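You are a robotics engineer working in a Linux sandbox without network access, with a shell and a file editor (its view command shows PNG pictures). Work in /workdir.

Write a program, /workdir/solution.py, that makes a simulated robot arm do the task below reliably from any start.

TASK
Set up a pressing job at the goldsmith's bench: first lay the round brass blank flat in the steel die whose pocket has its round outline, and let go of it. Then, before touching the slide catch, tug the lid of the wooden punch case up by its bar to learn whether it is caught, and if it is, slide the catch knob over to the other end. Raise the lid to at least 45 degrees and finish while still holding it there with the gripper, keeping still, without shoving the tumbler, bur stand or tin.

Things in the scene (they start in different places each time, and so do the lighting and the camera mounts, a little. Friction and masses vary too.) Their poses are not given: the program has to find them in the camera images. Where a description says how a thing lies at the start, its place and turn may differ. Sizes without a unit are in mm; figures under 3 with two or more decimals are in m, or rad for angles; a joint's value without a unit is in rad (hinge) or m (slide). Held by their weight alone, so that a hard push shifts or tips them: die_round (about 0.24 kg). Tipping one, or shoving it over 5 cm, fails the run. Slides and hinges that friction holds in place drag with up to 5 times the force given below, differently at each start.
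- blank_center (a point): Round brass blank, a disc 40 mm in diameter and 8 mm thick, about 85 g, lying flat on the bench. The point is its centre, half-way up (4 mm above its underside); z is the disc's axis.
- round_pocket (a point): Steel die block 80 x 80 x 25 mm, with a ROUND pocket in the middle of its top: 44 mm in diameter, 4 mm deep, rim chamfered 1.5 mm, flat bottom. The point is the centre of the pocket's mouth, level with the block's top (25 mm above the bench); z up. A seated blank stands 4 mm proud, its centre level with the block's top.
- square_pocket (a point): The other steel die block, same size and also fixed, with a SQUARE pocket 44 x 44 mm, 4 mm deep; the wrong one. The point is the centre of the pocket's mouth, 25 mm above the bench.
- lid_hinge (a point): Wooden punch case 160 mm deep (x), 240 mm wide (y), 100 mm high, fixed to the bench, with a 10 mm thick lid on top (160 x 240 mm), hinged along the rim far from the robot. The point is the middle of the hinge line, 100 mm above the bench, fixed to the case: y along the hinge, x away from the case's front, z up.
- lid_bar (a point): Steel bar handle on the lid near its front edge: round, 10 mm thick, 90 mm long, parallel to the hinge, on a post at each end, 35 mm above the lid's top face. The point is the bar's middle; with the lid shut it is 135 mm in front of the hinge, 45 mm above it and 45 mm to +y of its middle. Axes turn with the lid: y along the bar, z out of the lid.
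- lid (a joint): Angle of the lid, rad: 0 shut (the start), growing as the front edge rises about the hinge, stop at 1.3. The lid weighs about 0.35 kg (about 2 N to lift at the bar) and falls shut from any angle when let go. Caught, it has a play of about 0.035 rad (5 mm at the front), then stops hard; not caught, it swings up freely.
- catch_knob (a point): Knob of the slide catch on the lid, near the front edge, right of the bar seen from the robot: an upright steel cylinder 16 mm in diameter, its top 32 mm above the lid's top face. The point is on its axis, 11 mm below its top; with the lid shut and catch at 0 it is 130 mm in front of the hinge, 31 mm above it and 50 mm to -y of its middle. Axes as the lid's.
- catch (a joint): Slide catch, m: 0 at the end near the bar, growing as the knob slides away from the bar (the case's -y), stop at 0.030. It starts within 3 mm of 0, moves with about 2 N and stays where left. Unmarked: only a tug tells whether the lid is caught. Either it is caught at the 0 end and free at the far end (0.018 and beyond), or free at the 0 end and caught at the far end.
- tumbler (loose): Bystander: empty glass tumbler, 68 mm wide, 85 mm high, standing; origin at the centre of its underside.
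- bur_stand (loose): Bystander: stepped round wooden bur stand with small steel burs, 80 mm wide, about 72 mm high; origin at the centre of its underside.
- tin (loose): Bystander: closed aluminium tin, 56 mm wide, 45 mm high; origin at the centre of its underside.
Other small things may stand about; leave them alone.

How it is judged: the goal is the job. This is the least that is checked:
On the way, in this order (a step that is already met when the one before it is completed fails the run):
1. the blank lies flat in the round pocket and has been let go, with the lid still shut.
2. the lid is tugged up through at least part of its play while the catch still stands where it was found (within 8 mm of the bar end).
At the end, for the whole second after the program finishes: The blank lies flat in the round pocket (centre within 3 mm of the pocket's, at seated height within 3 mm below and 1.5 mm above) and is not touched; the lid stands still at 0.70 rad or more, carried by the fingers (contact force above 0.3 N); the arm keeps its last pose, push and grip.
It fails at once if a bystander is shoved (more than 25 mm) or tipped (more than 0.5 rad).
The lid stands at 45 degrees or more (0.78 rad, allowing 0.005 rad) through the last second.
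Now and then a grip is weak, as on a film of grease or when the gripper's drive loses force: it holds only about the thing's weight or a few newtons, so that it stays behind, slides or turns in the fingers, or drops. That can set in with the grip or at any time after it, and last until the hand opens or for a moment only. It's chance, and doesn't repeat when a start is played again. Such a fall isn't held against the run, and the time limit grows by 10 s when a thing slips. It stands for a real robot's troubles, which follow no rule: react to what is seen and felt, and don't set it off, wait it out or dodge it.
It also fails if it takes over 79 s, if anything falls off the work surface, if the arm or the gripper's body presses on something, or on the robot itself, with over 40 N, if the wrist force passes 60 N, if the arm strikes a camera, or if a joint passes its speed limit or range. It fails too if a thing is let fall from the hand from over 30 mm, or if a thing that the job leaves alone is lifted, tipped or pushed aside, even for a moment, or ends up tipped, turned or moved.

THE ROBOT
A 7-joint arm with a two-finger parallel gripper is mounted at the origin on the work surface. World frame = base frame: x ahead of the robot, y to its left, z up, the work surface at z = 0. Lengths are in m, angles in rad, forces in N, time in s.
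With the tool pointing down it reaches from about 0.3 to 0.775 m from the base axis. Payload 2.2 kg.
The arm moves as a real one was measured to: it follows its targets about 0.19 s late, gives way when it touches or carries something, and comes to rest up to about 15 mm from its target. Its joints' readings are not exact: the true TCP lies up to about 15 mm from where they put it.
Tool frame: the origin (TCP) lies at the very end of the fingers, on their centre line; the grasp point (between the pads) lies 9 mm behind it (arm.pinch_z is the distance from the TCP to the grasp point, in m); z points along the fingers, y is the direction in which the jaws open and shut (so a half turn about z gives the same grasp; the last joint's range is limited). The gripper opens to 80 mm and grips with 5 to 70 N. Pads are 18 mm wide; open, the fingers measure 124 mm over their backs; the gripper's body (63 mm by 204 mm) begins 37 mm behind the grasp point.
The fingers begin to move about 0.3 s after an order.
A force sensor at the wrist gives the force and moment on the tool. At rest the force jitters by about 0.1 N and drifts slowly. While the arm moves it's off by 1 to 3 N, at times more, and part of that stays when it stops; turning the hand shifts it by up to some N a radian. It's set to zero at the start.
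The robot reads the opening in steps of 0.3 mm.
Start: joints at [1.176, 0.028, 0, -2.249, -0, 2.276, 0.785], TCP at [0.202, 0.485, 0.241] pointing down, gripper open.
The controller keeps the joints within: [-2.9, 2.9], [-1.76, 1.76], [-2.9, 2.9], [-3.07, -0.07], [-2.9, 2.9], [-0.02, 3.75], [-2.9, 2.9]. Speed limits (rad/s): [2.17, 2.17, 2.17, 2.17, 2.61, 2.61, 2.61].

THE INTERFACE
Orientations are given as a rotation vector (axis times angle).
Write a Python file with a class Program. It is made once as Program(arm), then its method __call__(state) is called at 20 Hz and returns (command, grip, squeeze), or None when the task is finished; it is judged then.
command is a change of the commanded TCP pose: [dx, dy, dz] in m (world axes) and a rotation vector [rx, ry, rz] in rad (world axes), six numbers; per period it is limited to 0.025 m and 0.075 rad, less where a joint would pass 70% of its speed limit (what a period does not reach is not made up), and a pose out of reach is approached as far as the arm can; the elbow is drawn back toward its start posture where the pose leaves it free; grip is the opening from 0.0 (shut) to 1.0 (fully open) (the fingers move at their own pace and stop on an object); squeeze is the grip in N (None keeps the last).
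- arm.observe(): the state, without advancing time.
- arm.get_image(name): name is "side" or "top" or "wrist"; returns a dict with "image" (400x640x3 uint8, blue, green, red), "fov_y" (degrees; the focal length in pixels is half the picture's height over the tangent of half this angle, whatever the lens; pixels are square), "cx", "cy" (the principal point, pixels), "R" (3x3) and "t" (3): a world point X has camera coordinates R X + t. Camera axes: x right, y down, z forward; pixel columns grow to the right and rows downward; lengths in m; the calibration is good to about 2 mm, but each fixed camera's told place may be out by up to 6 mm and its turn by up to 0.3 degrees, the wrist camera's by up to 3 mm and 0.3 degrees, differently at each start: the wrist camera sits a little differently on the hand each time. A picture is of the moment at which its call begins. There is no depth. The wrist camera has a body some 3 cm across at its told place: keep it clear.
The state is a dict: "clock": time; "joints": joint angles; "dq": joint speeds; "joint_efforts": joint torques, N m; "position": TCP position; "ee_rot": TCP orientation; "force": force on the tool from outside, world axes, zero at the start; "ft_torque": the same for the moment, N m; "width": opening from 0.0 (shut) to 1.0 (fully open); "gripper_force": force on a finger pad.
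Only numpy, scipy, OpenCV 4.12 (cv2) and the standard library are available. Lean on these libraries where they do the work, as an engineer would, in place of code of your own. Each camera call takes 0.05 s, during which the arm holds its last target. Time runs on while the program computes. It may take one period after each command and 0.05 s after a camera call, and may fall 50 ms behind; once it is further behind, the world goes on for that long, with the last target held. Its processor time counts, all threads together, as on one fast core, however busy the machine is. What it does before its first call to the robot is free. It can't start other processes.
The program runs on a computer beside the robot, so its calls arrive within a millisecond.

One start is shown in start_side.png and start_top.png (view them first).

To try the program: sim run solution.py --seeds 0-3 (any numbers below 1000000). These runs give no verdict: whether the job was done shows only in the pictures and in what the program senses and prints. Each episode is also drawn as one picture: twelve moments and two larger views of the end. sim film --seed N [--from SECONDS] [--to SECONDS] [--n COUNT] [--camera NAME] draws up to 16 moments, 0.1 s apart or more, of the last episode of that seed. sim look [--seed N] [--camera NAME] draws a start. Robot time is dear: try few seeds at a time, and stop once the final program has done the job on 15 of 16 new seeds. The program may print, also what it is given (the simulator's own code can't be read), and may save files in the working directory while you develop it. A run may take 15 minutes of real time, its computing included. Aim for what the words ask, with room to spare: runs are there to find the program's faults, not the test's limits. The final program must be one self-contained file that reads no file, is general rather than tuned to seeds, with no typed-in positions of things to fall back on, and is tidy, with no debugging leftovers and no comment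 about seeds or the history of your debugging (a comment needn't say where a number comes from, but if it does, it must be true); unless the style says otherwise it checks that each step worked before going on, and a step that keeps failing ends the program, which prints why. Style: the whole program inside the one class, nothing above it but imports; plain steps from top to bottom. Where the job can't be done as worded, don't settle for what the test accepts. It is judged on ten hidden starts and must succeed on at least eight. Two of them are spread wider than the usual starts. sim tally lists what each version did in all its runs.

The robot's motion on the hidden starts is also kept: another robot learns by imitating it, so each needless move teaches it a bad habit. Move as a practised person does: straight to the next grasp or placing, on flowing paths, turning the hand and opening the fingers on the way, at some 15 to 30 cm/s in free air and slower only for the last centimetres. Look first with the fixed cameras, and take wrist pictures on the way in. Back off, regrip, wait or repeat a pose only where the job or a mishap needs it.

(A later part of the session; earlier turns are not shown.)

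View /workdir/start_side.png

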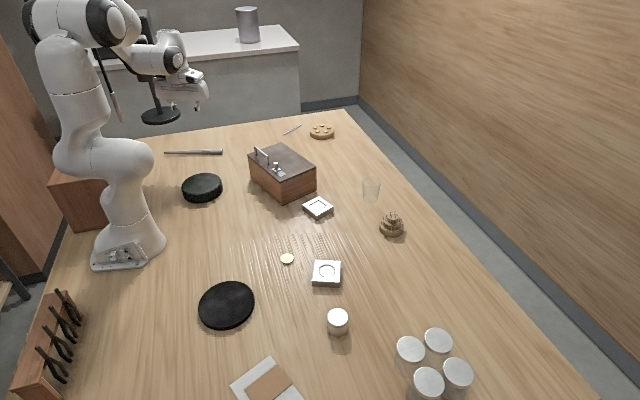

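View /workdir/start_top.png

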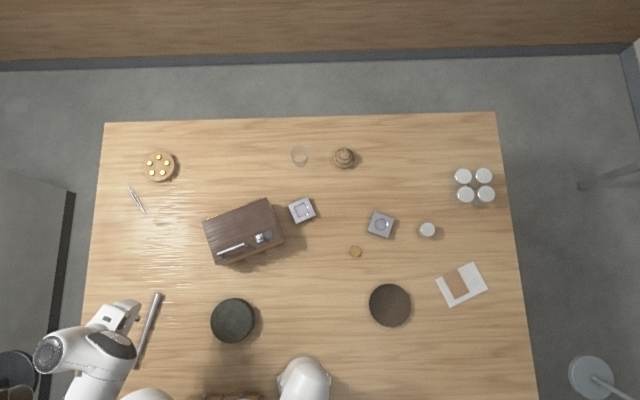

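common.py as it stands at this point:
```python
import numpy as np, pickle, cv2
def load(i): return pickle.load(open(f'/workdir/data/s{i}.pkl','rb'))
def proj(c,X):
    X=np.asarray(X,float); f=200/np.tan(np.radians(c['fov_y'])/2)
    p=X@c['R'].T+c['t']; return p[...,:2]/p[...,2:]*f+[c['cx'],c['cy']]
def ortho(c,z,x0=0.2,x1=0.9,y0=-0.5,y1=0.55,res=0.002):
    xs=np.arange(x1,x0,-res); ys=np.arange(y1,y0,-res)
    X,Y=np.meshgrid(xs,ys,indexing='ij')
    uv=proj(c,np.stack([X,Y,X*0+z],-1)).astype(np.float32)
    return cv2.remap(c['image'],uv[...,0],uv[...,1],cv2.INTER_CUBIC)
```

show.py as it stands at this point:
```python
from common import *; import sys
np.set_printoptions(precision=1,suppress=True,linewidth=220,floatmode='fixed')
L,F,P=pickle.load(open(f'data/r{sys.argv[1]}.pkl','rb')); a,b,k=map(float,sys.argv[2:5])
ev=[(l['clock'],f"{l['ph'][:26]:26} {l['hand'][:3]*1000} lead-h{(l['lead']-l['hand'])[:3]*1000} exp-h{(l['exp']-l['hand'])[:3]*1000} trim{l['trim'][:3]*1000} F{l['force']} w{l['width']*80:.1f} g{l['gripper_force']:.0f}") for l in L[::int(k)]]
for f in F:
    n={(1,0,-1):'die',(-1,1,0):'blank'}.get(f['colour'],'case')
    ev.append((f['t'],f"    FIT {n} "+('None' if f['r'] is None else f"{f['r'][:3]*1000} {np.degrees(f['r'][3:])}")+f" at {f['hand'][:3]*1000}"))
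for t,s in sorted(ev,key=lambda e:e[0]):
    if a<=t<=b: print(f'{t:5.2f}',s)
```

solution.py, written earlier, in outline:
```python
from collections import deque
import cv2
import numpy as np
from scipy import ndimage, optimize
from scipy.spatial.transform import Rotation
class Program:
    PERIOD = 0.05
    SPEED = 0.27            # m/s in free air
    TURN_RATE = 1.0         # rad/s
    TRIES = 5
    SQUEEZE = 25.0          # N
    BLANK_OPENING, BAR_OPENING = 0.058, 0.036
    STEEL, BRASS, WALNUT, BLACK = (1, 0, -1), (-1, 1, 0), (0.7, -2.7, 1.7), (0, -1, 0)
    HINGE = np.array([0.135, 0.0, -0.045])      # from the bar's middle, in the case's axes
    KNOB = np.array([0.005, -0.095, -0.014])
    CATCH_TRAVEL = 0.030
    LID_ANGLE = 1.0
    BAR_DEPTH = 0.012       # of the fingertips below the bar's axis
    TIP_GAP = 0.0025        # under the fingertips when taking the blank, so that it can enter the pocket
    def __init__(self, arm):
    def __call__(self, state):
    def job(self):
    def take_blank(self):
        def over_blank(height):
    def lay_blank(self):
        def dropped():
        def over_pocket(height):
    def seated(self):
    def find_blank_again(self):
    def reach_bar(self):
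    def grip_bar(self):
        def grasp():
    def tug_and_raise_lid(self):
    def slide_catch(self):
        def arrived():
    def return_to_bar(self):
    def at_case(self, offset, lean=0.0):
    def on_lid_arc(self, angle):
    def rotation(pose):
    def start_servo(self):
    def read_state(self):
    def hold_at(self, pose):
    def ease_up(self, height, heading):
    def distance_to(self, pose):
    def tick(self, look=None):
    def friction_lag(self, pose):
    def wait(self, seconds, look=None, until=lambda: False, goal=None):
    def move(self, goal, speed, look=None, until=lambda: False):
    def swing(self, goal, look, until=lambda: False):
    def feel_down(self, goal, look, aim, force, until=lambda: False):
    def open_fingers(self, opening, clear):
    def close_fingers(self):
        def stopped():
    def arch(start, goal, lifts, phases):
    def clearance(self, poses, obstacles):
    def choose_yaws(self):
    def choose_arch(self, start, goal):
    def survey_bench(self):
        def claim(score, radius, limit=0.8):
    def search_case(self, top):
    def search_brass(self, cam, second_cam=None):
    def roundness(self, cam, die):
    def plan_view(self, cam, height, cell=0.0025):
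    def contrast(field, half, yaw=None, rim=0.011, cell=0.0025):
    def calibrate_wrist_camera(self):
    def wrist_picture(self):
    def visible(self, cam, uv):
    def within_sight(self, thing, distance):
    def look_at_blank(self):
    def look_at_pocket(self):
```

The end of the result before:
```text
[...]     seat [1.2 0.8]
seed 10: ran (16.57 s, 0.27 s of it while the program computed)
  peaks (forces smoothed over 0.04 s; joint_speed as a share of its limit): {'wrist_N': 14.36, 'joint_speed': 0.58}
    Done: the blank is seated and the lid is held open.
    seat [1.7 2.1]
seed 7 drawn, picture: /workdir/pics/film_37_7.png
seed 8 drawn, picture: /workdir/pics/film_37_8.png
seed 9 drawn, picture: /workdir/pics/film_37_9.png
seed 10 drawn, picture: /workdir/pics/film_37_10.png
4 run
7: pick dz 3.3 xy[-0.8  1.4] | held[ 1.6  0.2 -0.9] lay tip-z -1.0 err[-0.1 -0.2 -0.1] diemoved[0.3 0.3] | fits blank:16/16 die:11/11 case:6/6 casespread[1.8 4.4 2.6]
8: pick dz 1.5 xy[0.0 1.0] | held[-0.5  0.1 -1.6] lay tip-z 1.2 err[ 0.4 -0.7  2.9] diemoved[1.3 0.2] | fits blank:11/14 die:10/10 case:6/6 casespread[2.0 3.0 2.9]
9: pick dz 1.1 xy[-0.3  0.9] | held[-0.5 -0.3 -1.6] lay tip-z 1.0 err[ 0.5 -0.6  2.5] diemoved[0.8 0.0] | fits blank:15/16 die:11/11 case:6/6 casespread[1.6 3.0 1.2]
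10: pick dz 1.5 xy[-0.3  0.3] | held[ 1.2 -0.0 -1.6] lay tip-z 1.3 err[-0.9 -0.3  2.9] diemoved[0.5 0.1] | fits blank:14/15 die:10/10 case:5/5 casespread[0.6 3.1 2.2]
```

```bash
cd /workdir; cat > t12.py <<'E'
from common import *; from solution import Program; import sys
np.set_printoptions(precision=1,suppress=True,linewidth=220,floatmode='fixed')
p=Program(None); ims=[]
for sd in sys.argv[1:]:
    L,F,P=pickle.load(open(f'data/r{sd}.pkl','rb'))
    for a,b in zip(F,F[1:]):
        if a['colour']==p.STEEL and b['colour']==p.BRASS and a['t']==b['t'] and a['r'] is not None and b['r'] is not None:
            y=a['hand'][3]; Rz=np.array([[np.cos(y),np.sin(y)],[-np.sin(y),np.cos(y)]]); o=''
            p.held=None
            for solid in (p.circle(.02,.004),np.r_[p.circle(.02,.004),p.circle(.02,-.002)],np.r_[p.circle(.02,.004),p.circle(.02,-.004)]):
                r=p.fit_solid(b['cam'],a['r'],solid,p.BRASS,.012,(.01,.01,0)); o+=str(None if r is None else Rz@(r-a['r'])[:2]*1000)
            print(sd,round((a['hand'][2]-a['r'][2])*1000),Rz@(b['r']-a['r'])[:2]*1000,o); last=a
    g=np.stack(np.meshgrid(np.linspace(.045,-.045,450),np.linspace(.045,-.045,450),[0],indexing='ij'),-1)[:,:,0]
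    im=p.sample(last['cam']['image'],p.project(last['cam'],p.place(np.r_[last['r'][:5],y],g)))
    for k in range(0,360,15): cv2.circle(im,(int(224.5+117.5*np.cos(np.radians(k))),int(224.5+117.5*np.sin(np.radians(k)))),1,(0,255,0))
    ims.append(im)
ims+=[ims[0]*0]*(-len(ims)%4)
cv2.imwrite('pics/a.png',np.vstack([np.hstack(ims[r:r+4]) for r in range(0,len(ims),4)]))
E
python3 t12.py 3 4 5 6 7 8 9 10; python3 show.py 8 6.6 10 2 | cut -c1-190 | grep -v FIT;  python3 show.py 8 14 20 3 | cut -c1-190 | grep -v FIT
```

View /workdir/pics/a.png

```text
 6.62 lay_blank/swing            [ 525.3 -205.2  101.6] lead-h[81.2 67.2 11.3] exp-h[3.5 3.8 1.3] trim[-0.0 -3.0  0.6] F[ 1.2  1.4 -0.7] w38.7 g25
 6.72 lay_blank/swing            [ 543.5 -187.4  110.4] lead-h[80.1 63.4 -3.9] exp-h[ 5.6  2.5 -1.6] trim[-0.1 -3.1  0.5] F[ 1.1 -0.4 -0.7] w38.7 g25
 6.82 lay_blank/swing            [ 562.1 -170.1  116.9] lead-h[ 74.4  56.7 -20.1] exp-h[ 7.4  2.0 -5.0] trim[-0.2 -3.2  0.3] F[ 0.1 -0.1 -0.4] w38.7 g25
 6.92 lay_blank/swing            [ 581.0 -153.6  119.6] lead-h[ 63.9  47.1 -34.6] exp-h[ 8.3  1.7 -7.7] trim[-0.3 -3.4  0.2] F[0.1 0.4 0.2] w38.7 g25
 7.02 lay_blank/swing            [ 599.3 -138.3  117.7] lead-h[ 50.1  35.5 -44.8] exp-h[ 8.2  1.2 -9.3] trim[-0.3 -3.6 -0.0] F[ 0.8  0.7 -0.5] w38.7 g25
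 7.17 lay_blank/swing            [ 623.0 -119.4  106.6] lead-h[ 21.9  19.7 -46.2] exp-h[ 6.2  0.1 -9.1] trim[-0.3 -4.0 -0.4] F[ 1.5  1.2 -0.1] w38.7 g25
 7.27 lay_blank/feel_down        [ 633.7 -111.6   95.5] lead-h[ 11.3  11.9 -42.4] exp-h[  8.6   3.3 -12.7] trim[-0.3 -4.3 -0.6] F[ 1.1 -0.0 -1.7] w38.7 g25
 7.42 lay_blank/feel_down        [ 642.1 -104.8   76.3] lead-h[  2.9   5.5 -30.9] exp-h[ 3.7  0.7 -3.4] trim[ 0.1 -4.5 -0.5] F[ 0.4  0.5 -1.7] w38.7 g25
 7.57 lay_blank/feel_down        [ 642.7 -102.4   60.4] lead-h[  2.0   2.9 -20.0] exp-h[3.8 1.5 0.1] trim[ 0.8 -4.4  0.2] F[ 0.5  0.5 -1.4] w38.7 g25
 7.67 lay_blank/feel_down        [ 641.9 -101.6   53.5] lead-h[  2.8   2.1 -15.6] exp-h[ 3.4  1.9 -2.5] trim[ 1.5 -4.2  0.8] F[ 0.3  0.0 -1.4] w38.7 g25
 7.82 lay_blank/feel_down        [ 642.2 -100.5   47.6] lead-h[  2.4   0.6 -13.2] exp-h[ 2.8  1.0 -1.3] trim[ 2.4 -3.9  1.2] F[ 0.4  0.1 -0.7] w38.7 g25
 7.97 lay_blank/feel_down        [643.9 -99.5  43.6] lead-h[  0.7  -0.2 -11.9] exp-h[ 0.9  0.1 -2.8] trim[ 2.8 -3.9  1.0] F[ 0.5 -0.0 -0.8] w38.7 g25
 8.07 lay_blank/feel_down        [644.4 -99.2  40.7] lead-h[  0.2  -0.5 -11.4] exp-h[ 0.2 -0.5 -3.8] trim[ 2.9 -3.9  0.7] F[ 0.6  0.1 -1.0] w38.7 g25
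 8.22 lay_blank/feel_down        [644.4 -99.5  35.9] lead-h[  0.1  -0.1 -10.1] exp-h[ 0.2 -0.2 -1.2] trim[ 3.0 -4.0  0.6] F[ 0.1 -0.3 -0.9] w38.7 g25
 8.32 lay_blank/feel_down        [ 644.1 -100.1   33.0] lead-h[ 0.4  0.4 -9.7] exp-h[ 0.4  0.3 -0.5] trim[ 3.1 -4.0  0.7] F[ 0.4  0.2 -0.9] w38.7 g25
 8.42 lay_blank/feel_down        [ 644.0 -100.4   30.7] lead-h[ 0.5  0.8 -9.8] exp-h[ 0.5  0.6 -0.4] trim[ 3.2 -3.9  0.8] F[ 0.5  0.1 -1.2] w38.7 g25
 8.52 lay_blank/feel_down        [ 644.7 -100.4   30.3] lead-h[ -0.1   0.7 -11.7] exp-h[-0.1  0.7 -2.4] trim[ 3.2 -3.7  0.7] F[-1.0  0.1  2.0] w38.7 g27
 8.62 lay_blank/wait             [ 644.9 -100.4   30.2] lead-h[0.0 0.0 1.5] exp-h[0.0 0.0 1.5] trim[ 3.2 -3.6  0.1] F[-1.2 -0.1  2.8] w38.7 g28
 8.72 lay_blank/open_fingers/wai [ 645.2 -100.4   30.1] lead-h[-0.3  0.0  1.6] exp-h[-0.3  0.0  1.6] trim[ 3.1 -3.6  0.4] F[-1.1  0.3  3.6] w38.7 g28
 8.82 lay_blank/open_fingers/wai [ 645.3 -100.4   30.2] lead-h[-0.4  0.1  1.4] exp-h[-0.4  0.1  1.4] trim[ 3.0 -3.6  0.7] F[-0.2  0.5  0.1] w38.7 g26
 8.92 lay_blank/open_fingers/wai [ 645.3 -100.4   30.2] lead-h[-0.4  0.1  1.4] exp-h[-0.4  0.1  1.4] trim[ 2.9 -3.6  1.1] F[-0.1  0.5  0.2] w38.7 g26
 9.02 lay_blank/open_fingers/wai [ 645.3 -100.5   30.2] lead-h[-0.4  0.1  1.4] exp-h[-0.4  0.1  1.4] trim[ 2.8 -3.5  1.4] F[0.2 0.2 0.1] w38.7 g26
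 9.12 lay_blank/move             [ 645.4 -100.6   30.5] lead-h[-0.5  0.2  8.7] exp-h[-0.5  0.2  1.2] trim[ 2.7 -3.5  1.7] F[ 0.5 -0.2  0.2] w45.0 g0
 9.22 lay_blank/move             [ 645.6 -100.8   31.0] lead-h[-0.7  0.4 23.2] exp-h[-0.7  0.4  0.7] trim[ 2.6 -3.4  1.8] F[ 0.2 -0.1 -0.1] w54.3 g0
 9.32 lay_blank/move             [ 646.3 -101.0   32.5] lead-h[-1.4  0.6 36.6] exp-h[-1.4  0.6  0.7] trim[ 2.4 -3.3  1.8] F[ 0.5  0.1 -0.1] w57.6 g0
 9.42 lay_blank/move             [ 648.0 -101.2   36.5] lead-h[-3.1  0.8 47.6] exp-h[-3.1  0.8  5.2] trim[ 2.0 -3.2  1.6] F[ 0.3  0.1 -1.0] w57.8 g0
 9.57 lay_blank/move             [ 650.8 -101.3   46.8] lead-h[-6.0  0.9 59.9] exp-h[-6.0  0.9  5.1] trim[ 1.3 -3.1  1.5] F[ 0.6  0.4 -0.3] w58.1 g0
 9.72 reach_bar/swing            [ 651.6 -101.2   63.6] lead-h[-9.9  6.9 54.3] exp-h[-6.8  0.8  8.2] trim[ 0.7 -3.0  1.6] F[ 0.0 -0.2  0.5] w58.1 g0
 9.82 reach_bar/swing            [ 652.0 -101.1   78.0] lead-h[-20.6  26.5  55.2] exp-h[-7.1  0.7  6.9] trim[ 0.3 -2.9  1.7] F[ 0.7 -0.2 -0.2] w58.1 g0
 9.92 reach_bar/swing            [ 651.5 -100.4   93.2] lead-h[-31.4  47.1  52.1] exp-h[-7.4  1.5  4.1] trim[-0.1 -2.9  1.6] F[0.8 0.1 0.0] w58.1 g0
14.12 slide_catch/open_fingers/w [436.0 300.2 139.8] lead-h[-0.1  0.2 -2.0] exp-h[0.3 0.1 0.4] trim[-2.4 -4.0  2.1] F[ 0.2  1.2 -2.5] w9.6 g25
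14.27 slide_catch/move           [436.5 300.1 138.9] lead-h[ 2.7 -7.0 -1.8] exp-h[-0.3  0.3  0.2] trim[-2.4 -4.0  2.1] F[ 0.7  0.2 -0.2] w15.6 g0
14.42 slide_catch/move           [439.1 299.9 139.5] lead-h[  9.8 -28.7  -4.4] exp-h[-2.9 -0.0 -1.5] trim[-3.2 -4.0  1.9] F[ 0.9  0.1 -0.2] w29.9 g0
14.57 slide_catch/move           [440.1 296.3 138.2] lead-h[ 18.6 -46.9  -5.1] exp-h[-1.4 -2.1 -0.9] trim[-3.9 -3.8  1.6] F[ 0.5  1.0 -0.1] w35.7 g0
14.72 slide_catch/wait           [442.8 285.5 136.0] lead-h[ 21.7 -49.2  -4.2] exp-h[ 1.9 -4.8 -0.0] trim[-4.0 -3.7  1.6] F[ 0.6  0.6 -0.3] w36.0 g0
14.87 slide_catch/wait           [450.9 267.1 134.7] lead-h[ 13.6 -30.8  -2.9] exp-h[ 2.5 -5.8 -0.5] trim[-4.1 -3.7  1.7] F[ 0.5  0.1 -0.8] w36.0 g0
15.02 slide_catch/wait           [460.2 247.5 133.5] lead-h[  4.4 -11.2  -1.7] exp-h[ 0.1 -1.6 -0.8] trim[-4.3 -3.3  1.6] F[ 0.9 -1.0  0.5] w36.0 g0
15.17 slide_catch/wait           [464.7 236.8 132.5] lead-h[-0.2 -0.5 -0.7] exp-h[-1.0  1.3 -0.6] trim[-4.9 -2.4  1.5] F[ 1.5 -0.6 -0.1] w36.0 g0
15.32 slide_catch/wait           [464.6 236.0 132.1] lead-h[-0.1  0.3 -0.3] exp-h[-0.2  0.5 -0.3] trim[-5.1 -1.9  1.4] F[0.7 0.2 0.2] w33.9 g0
15.47 slide_catch/move           [464.5 236.1 132.1] lead-h[ 2.8 -7.6 -0.3] exp-h[ 0.0  0.2 -0.3] trim[-5.1 -1.8  1.4] F[0.8 0.2 0.2] w20.4 g0
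15.62 slide_catch/move           [464.4 236.2 132.1] lead-h[  5.8 -15.4  -0.3] exp-h[ 0.6 -1.1 -0.3] trim[-5.1 -1.8  1.4] F[0.9 0.1 0.1] w7.5 g0
15.77 slide_catch/move           [464.5 234.8 132.2] lead-h[  8.5 -21.8  -0.4] exp-h[ 1.9 -3.6 -0.4] trim[-5.1 -1.8  1.4] F[ 1.0 -0.1 -0.5] w6.0 g0
15.92 slide_catch/move           [466.2 229.4 132.3] lead-h[  9.6 -24.2  -0.5] exp-h[ 2.5 -4.8 -0.5] trim[-5.1 -1.8  1.4] F[1.0 0.2 0.3] w6.0 g0
16.07 slide_catch/move           [467.3 226.4 132.3] lead-h[ 11.3 -28.9  -0.5] exp-h[ 4.2 -9.3 -0.5] trim[-5.1 -1.8  1.4] F[-0.9  4.6 -0.3] w6.0 g2
16.22 slide_catch/move           [468.3 223.4 132.3] lead-h[ 13.1 -33.7  -0.6] exp-h[  6.0 -14.1  -0.6] trim[-5.1 -1.8  1.4] F[-1.4  4.7 -0.1] w6.0 g2
16.37 slide_catch/move           [470.9 216.1 132.3] lead-h[ 13.3 -34.1  -0.5] exp-h[  6.2 -14.5  -0.5] trim[-5.1 -1.8  1.4] F[-1.3  4.9  0.1] w6.0 g3
16.52 slide_catch/move           [473.9 207.4 132.3] lead-h[ 13.2 -33.2  -0.5] exp-h[  6.0 -13.6  -0.5] trim[-5.1 -1.8  1.4] F[-1.8  4.6  0.2] w6.0 g3
16.67 slide_catch/move           [476.6 199.5 132.3] lead-h[ 13.2 -33.0  -0.5] exp-h[  6.1 -13.4  -0.5] trim[-5.1 -1.8  1.4] F[-5.2 12.9  1.5] w6.0 g9
16.82 slide_catch/move           [476.5 199.7 132.4] lead-h[-1.9  5.7 -0.1] exp-h[0.0 0.0 0.0] trim[-5.1 -1.8  1.4] F[-3.8 10.4  0.1] w6.0 g6
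16.97 slide_catch/move           [476.0 200.7 132.4] lead-h[-7.0 21.8 -0.3] exp-h[ 0.4 -0.6  0.0] trim[-5.1 -1.9  1.4] F[ 0.4  1.4 -0.1] w6.0 g0
17.12 slide_catch/move           [475.3 202.5 132.4] lead-h[-10.7  33.8  -0.6] exp-h[-0.3  2.0 -0.0] trim[-5.0 -2.1  1.4] F[1.0 0.2 0.1] w6.0 g0
17.27 grip_bar/move              [472.1 209.8 132.4] lead-h[-12.5  37.4   0.4] exp-h[-0.6  5.1 -0.2] trim[-4.9 -1.9  1.3] F[ 1.1 -0.5  0.4] w16.8 g0
17.42 grip_bar/move              [465.8 223.8 132.5] lead-h[-13.5  39.7   1.9] exp-h[ 1.3  4.2 -0.4] trim[-4.5 -1.9  1.3] F[ 1.5 -0.0  0.5] w31.4 g0
17.57 grip_bar/move              [458.8 238.4 132.6] lead-h[-13.8  41.6   3.3] exp-h[ 3.2  3.0 -0.1] trim[-3.8 -2.1  1.2] F[0.4 0.1 0.1] w35.7 g0
17.72 grip_bar/move              [453.4 251.5 133.7] lead-h[-15.6  44.8   3.7] exp-h[ 2.6  3.9 -0.1] trim[-3.1 -2.3  1.2] F[ 0.9  0.2 -0.0] w36.0 g0
17.87 grip_bar/wait              [448.0 266.3 135.8] lead-h[-12.0  34.0   2.0] exp-h[ 0.9  5.0 -0.7] trim[-2.5 -2.3  1.0] F[ 0.3  0.6 -0.5] w36.0 g0
18.02 grip_bar/wait              [441.5 282.4 138.1] lead-h[-5.6 18.0 -0.3] exp-h[ 0.7  3.8 -1.6] trim[-2.1 -2.4  0.7] F[0.5 0.4 0.1] w36.0 g0
18.17 grip_bar/close_fingers/wai [436.4 294.3 139.8] lead-h[-0.4  6.1 -2.0] exp-h[ 1.6  1.6 -2.5] trim[-1.4 -2.7  0.1] F[0.7 0.5 0.4] w36.0 g0
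18.32 grip_bar/close_fingers/wai [434.6 298.9 140.6] lead-h[ 1.3  1.5 -2.8] exp-h[ 1.6  0.8 -2.9] trim[-0.6 -2.8 -0.9] F[ 0.5  0.1 -0.1] w36.0 g0
18.47 grip_bar/close_fingers/wai [435.0 299.3 140.1] lead-h[ 0.9  1.0 -2.3] exp-h[ 1.0  0.9 -2.3] trim[-0.2 -2.5 -1.7] F[ 0.8 -0.1 -0.2] w33.9 g0
18.62 grip_bar/close_fingers/wai [435.6 299.7 138.8] lead-h[ 0.3  0.6 -1.0] exp-h[ 0.3  0.6 -1.0] trim[-0.0 -2.3 -2.2] F[ 1.1 -0.2 -0.0] w20.4 g0
18.77 grip_bar/close_fingers/wai [435.1 299.5 138.2] lead-h[ 0.8  0.8 -0.4] exp-h[ 0.8  0.8 -0.4] trim[ 0.1 -2.1 -2.3] F[ 1.2  1.1 -2.5] w9.3 g25
18.92 tug_and_raise_lid          [435.1 299.5 138.1] lead-h[3.3 1.7 7.5] exp-h[ 0.9  0.8 -0.3] trim[ 0.3 -1.9 -2.4] F[ 0.0 -0.6  0.6] w9.3 g25
19.07 tug_and_raise_lid          [435.1 299.4 138.1] lead-h[ 5.4  2.6 12.9] exp-h[1.2 1.1 0.7] trim[ 0.3 -1.9 -2.4] F[ 1.2  0.3 -2.9] w9.3 g25
19.22 tug_and_raise_lid          [435.4 299.4 139.3] lead-h[ 7.3  3.5 17.2] exp-h[2.0 1.5 3.0] trim[ 0.3 -1.9 -2.4] F[ 1.4  0.8 -3.4] w9.3 g25
19.37 tug_and_raise_lid          [436.7 299.5 143.1] lead-h[ 8.5  4.2 18.7] exp-h[2.7 2.1 4.8] trim[ 0.3 -1.9 -2.4] F[ 1.2  0.7 -3.3] w9.3 g25
19.52 tug_and_raise_lid          [438.4 299.8 147.8] lead-h[12.0  5.8 23.5] exp-h[3.2 2.6 5.8] trim[ 0.3 -1.9 -2.4] F[ 1.4  0.9 -4.3] w9.6 g25
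19.67 tug_and_raise_lid          [440.3 300.1 152.4] lead-h[21.9  9.7 35.8] exp-h[3.9 3.2 6.8] trim[ 0.3 -1.9 -2.4] F[ 1.1  1.0 -4.8] w9.6 g25
19.82 tug_and_raise_lid          [443.2 300.8 159.0] lead-h[32.9 14.2 43.9] exp-h[5.6 4.2 8.6] trim[ 0.3 -1.9 -2.4] F[ 0.6  0.1 -5.6] w9.6 g25
19.97 tug_and_raise_lid          [449.1 302.2 170.4] lead-h[42.9 18.5 44.9] exp-h[8.1 5.8 9.6] trim[ 0.3 -1.9 -2.4] F[ 0.5 -0.5 -5.2] w9.6 g25
Traceback (most recent call last):
  File "/workdir/t12.py", line 11, in <module>
    r=p.fit_solid(b['cam'],a['r'],solid,p.BRASS,.012,(.01,.01,0)); o+=str(None if r is None else Rz@(r-a['r'])[:2]*1000)
  File "/workdir/solution.py", line 699, in fit_solid
    return self.fit_edges(cam, pose, np.stack([corners, np.roll(corners, -1, 0)], 1), colour, reach, slack)
           ~~~~~~~~~~~~~~^^^^^^^^^^^^^^^^^^^^^^^^^^^^^^^^^^^^^^^^^^^^^^^^^^^^^^^^^^^^^^^^^^^^^^^^^^^^^^^^^^
  File "/workdir/solution.py", line 723, in fit_edges
    uv = uv + shifts[(drop * self.visible(cam, tried)).sum(axis=0).argmax()]
                             ~~~~~~~~~~~~^^^^^^^^^^^^
  File "/workdir/solution.py", line 634, in visible
    left, right = cam["jaws"]
    ^^^^^^^^^^^
ValueError: too many values to unpack (expected 2)
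```

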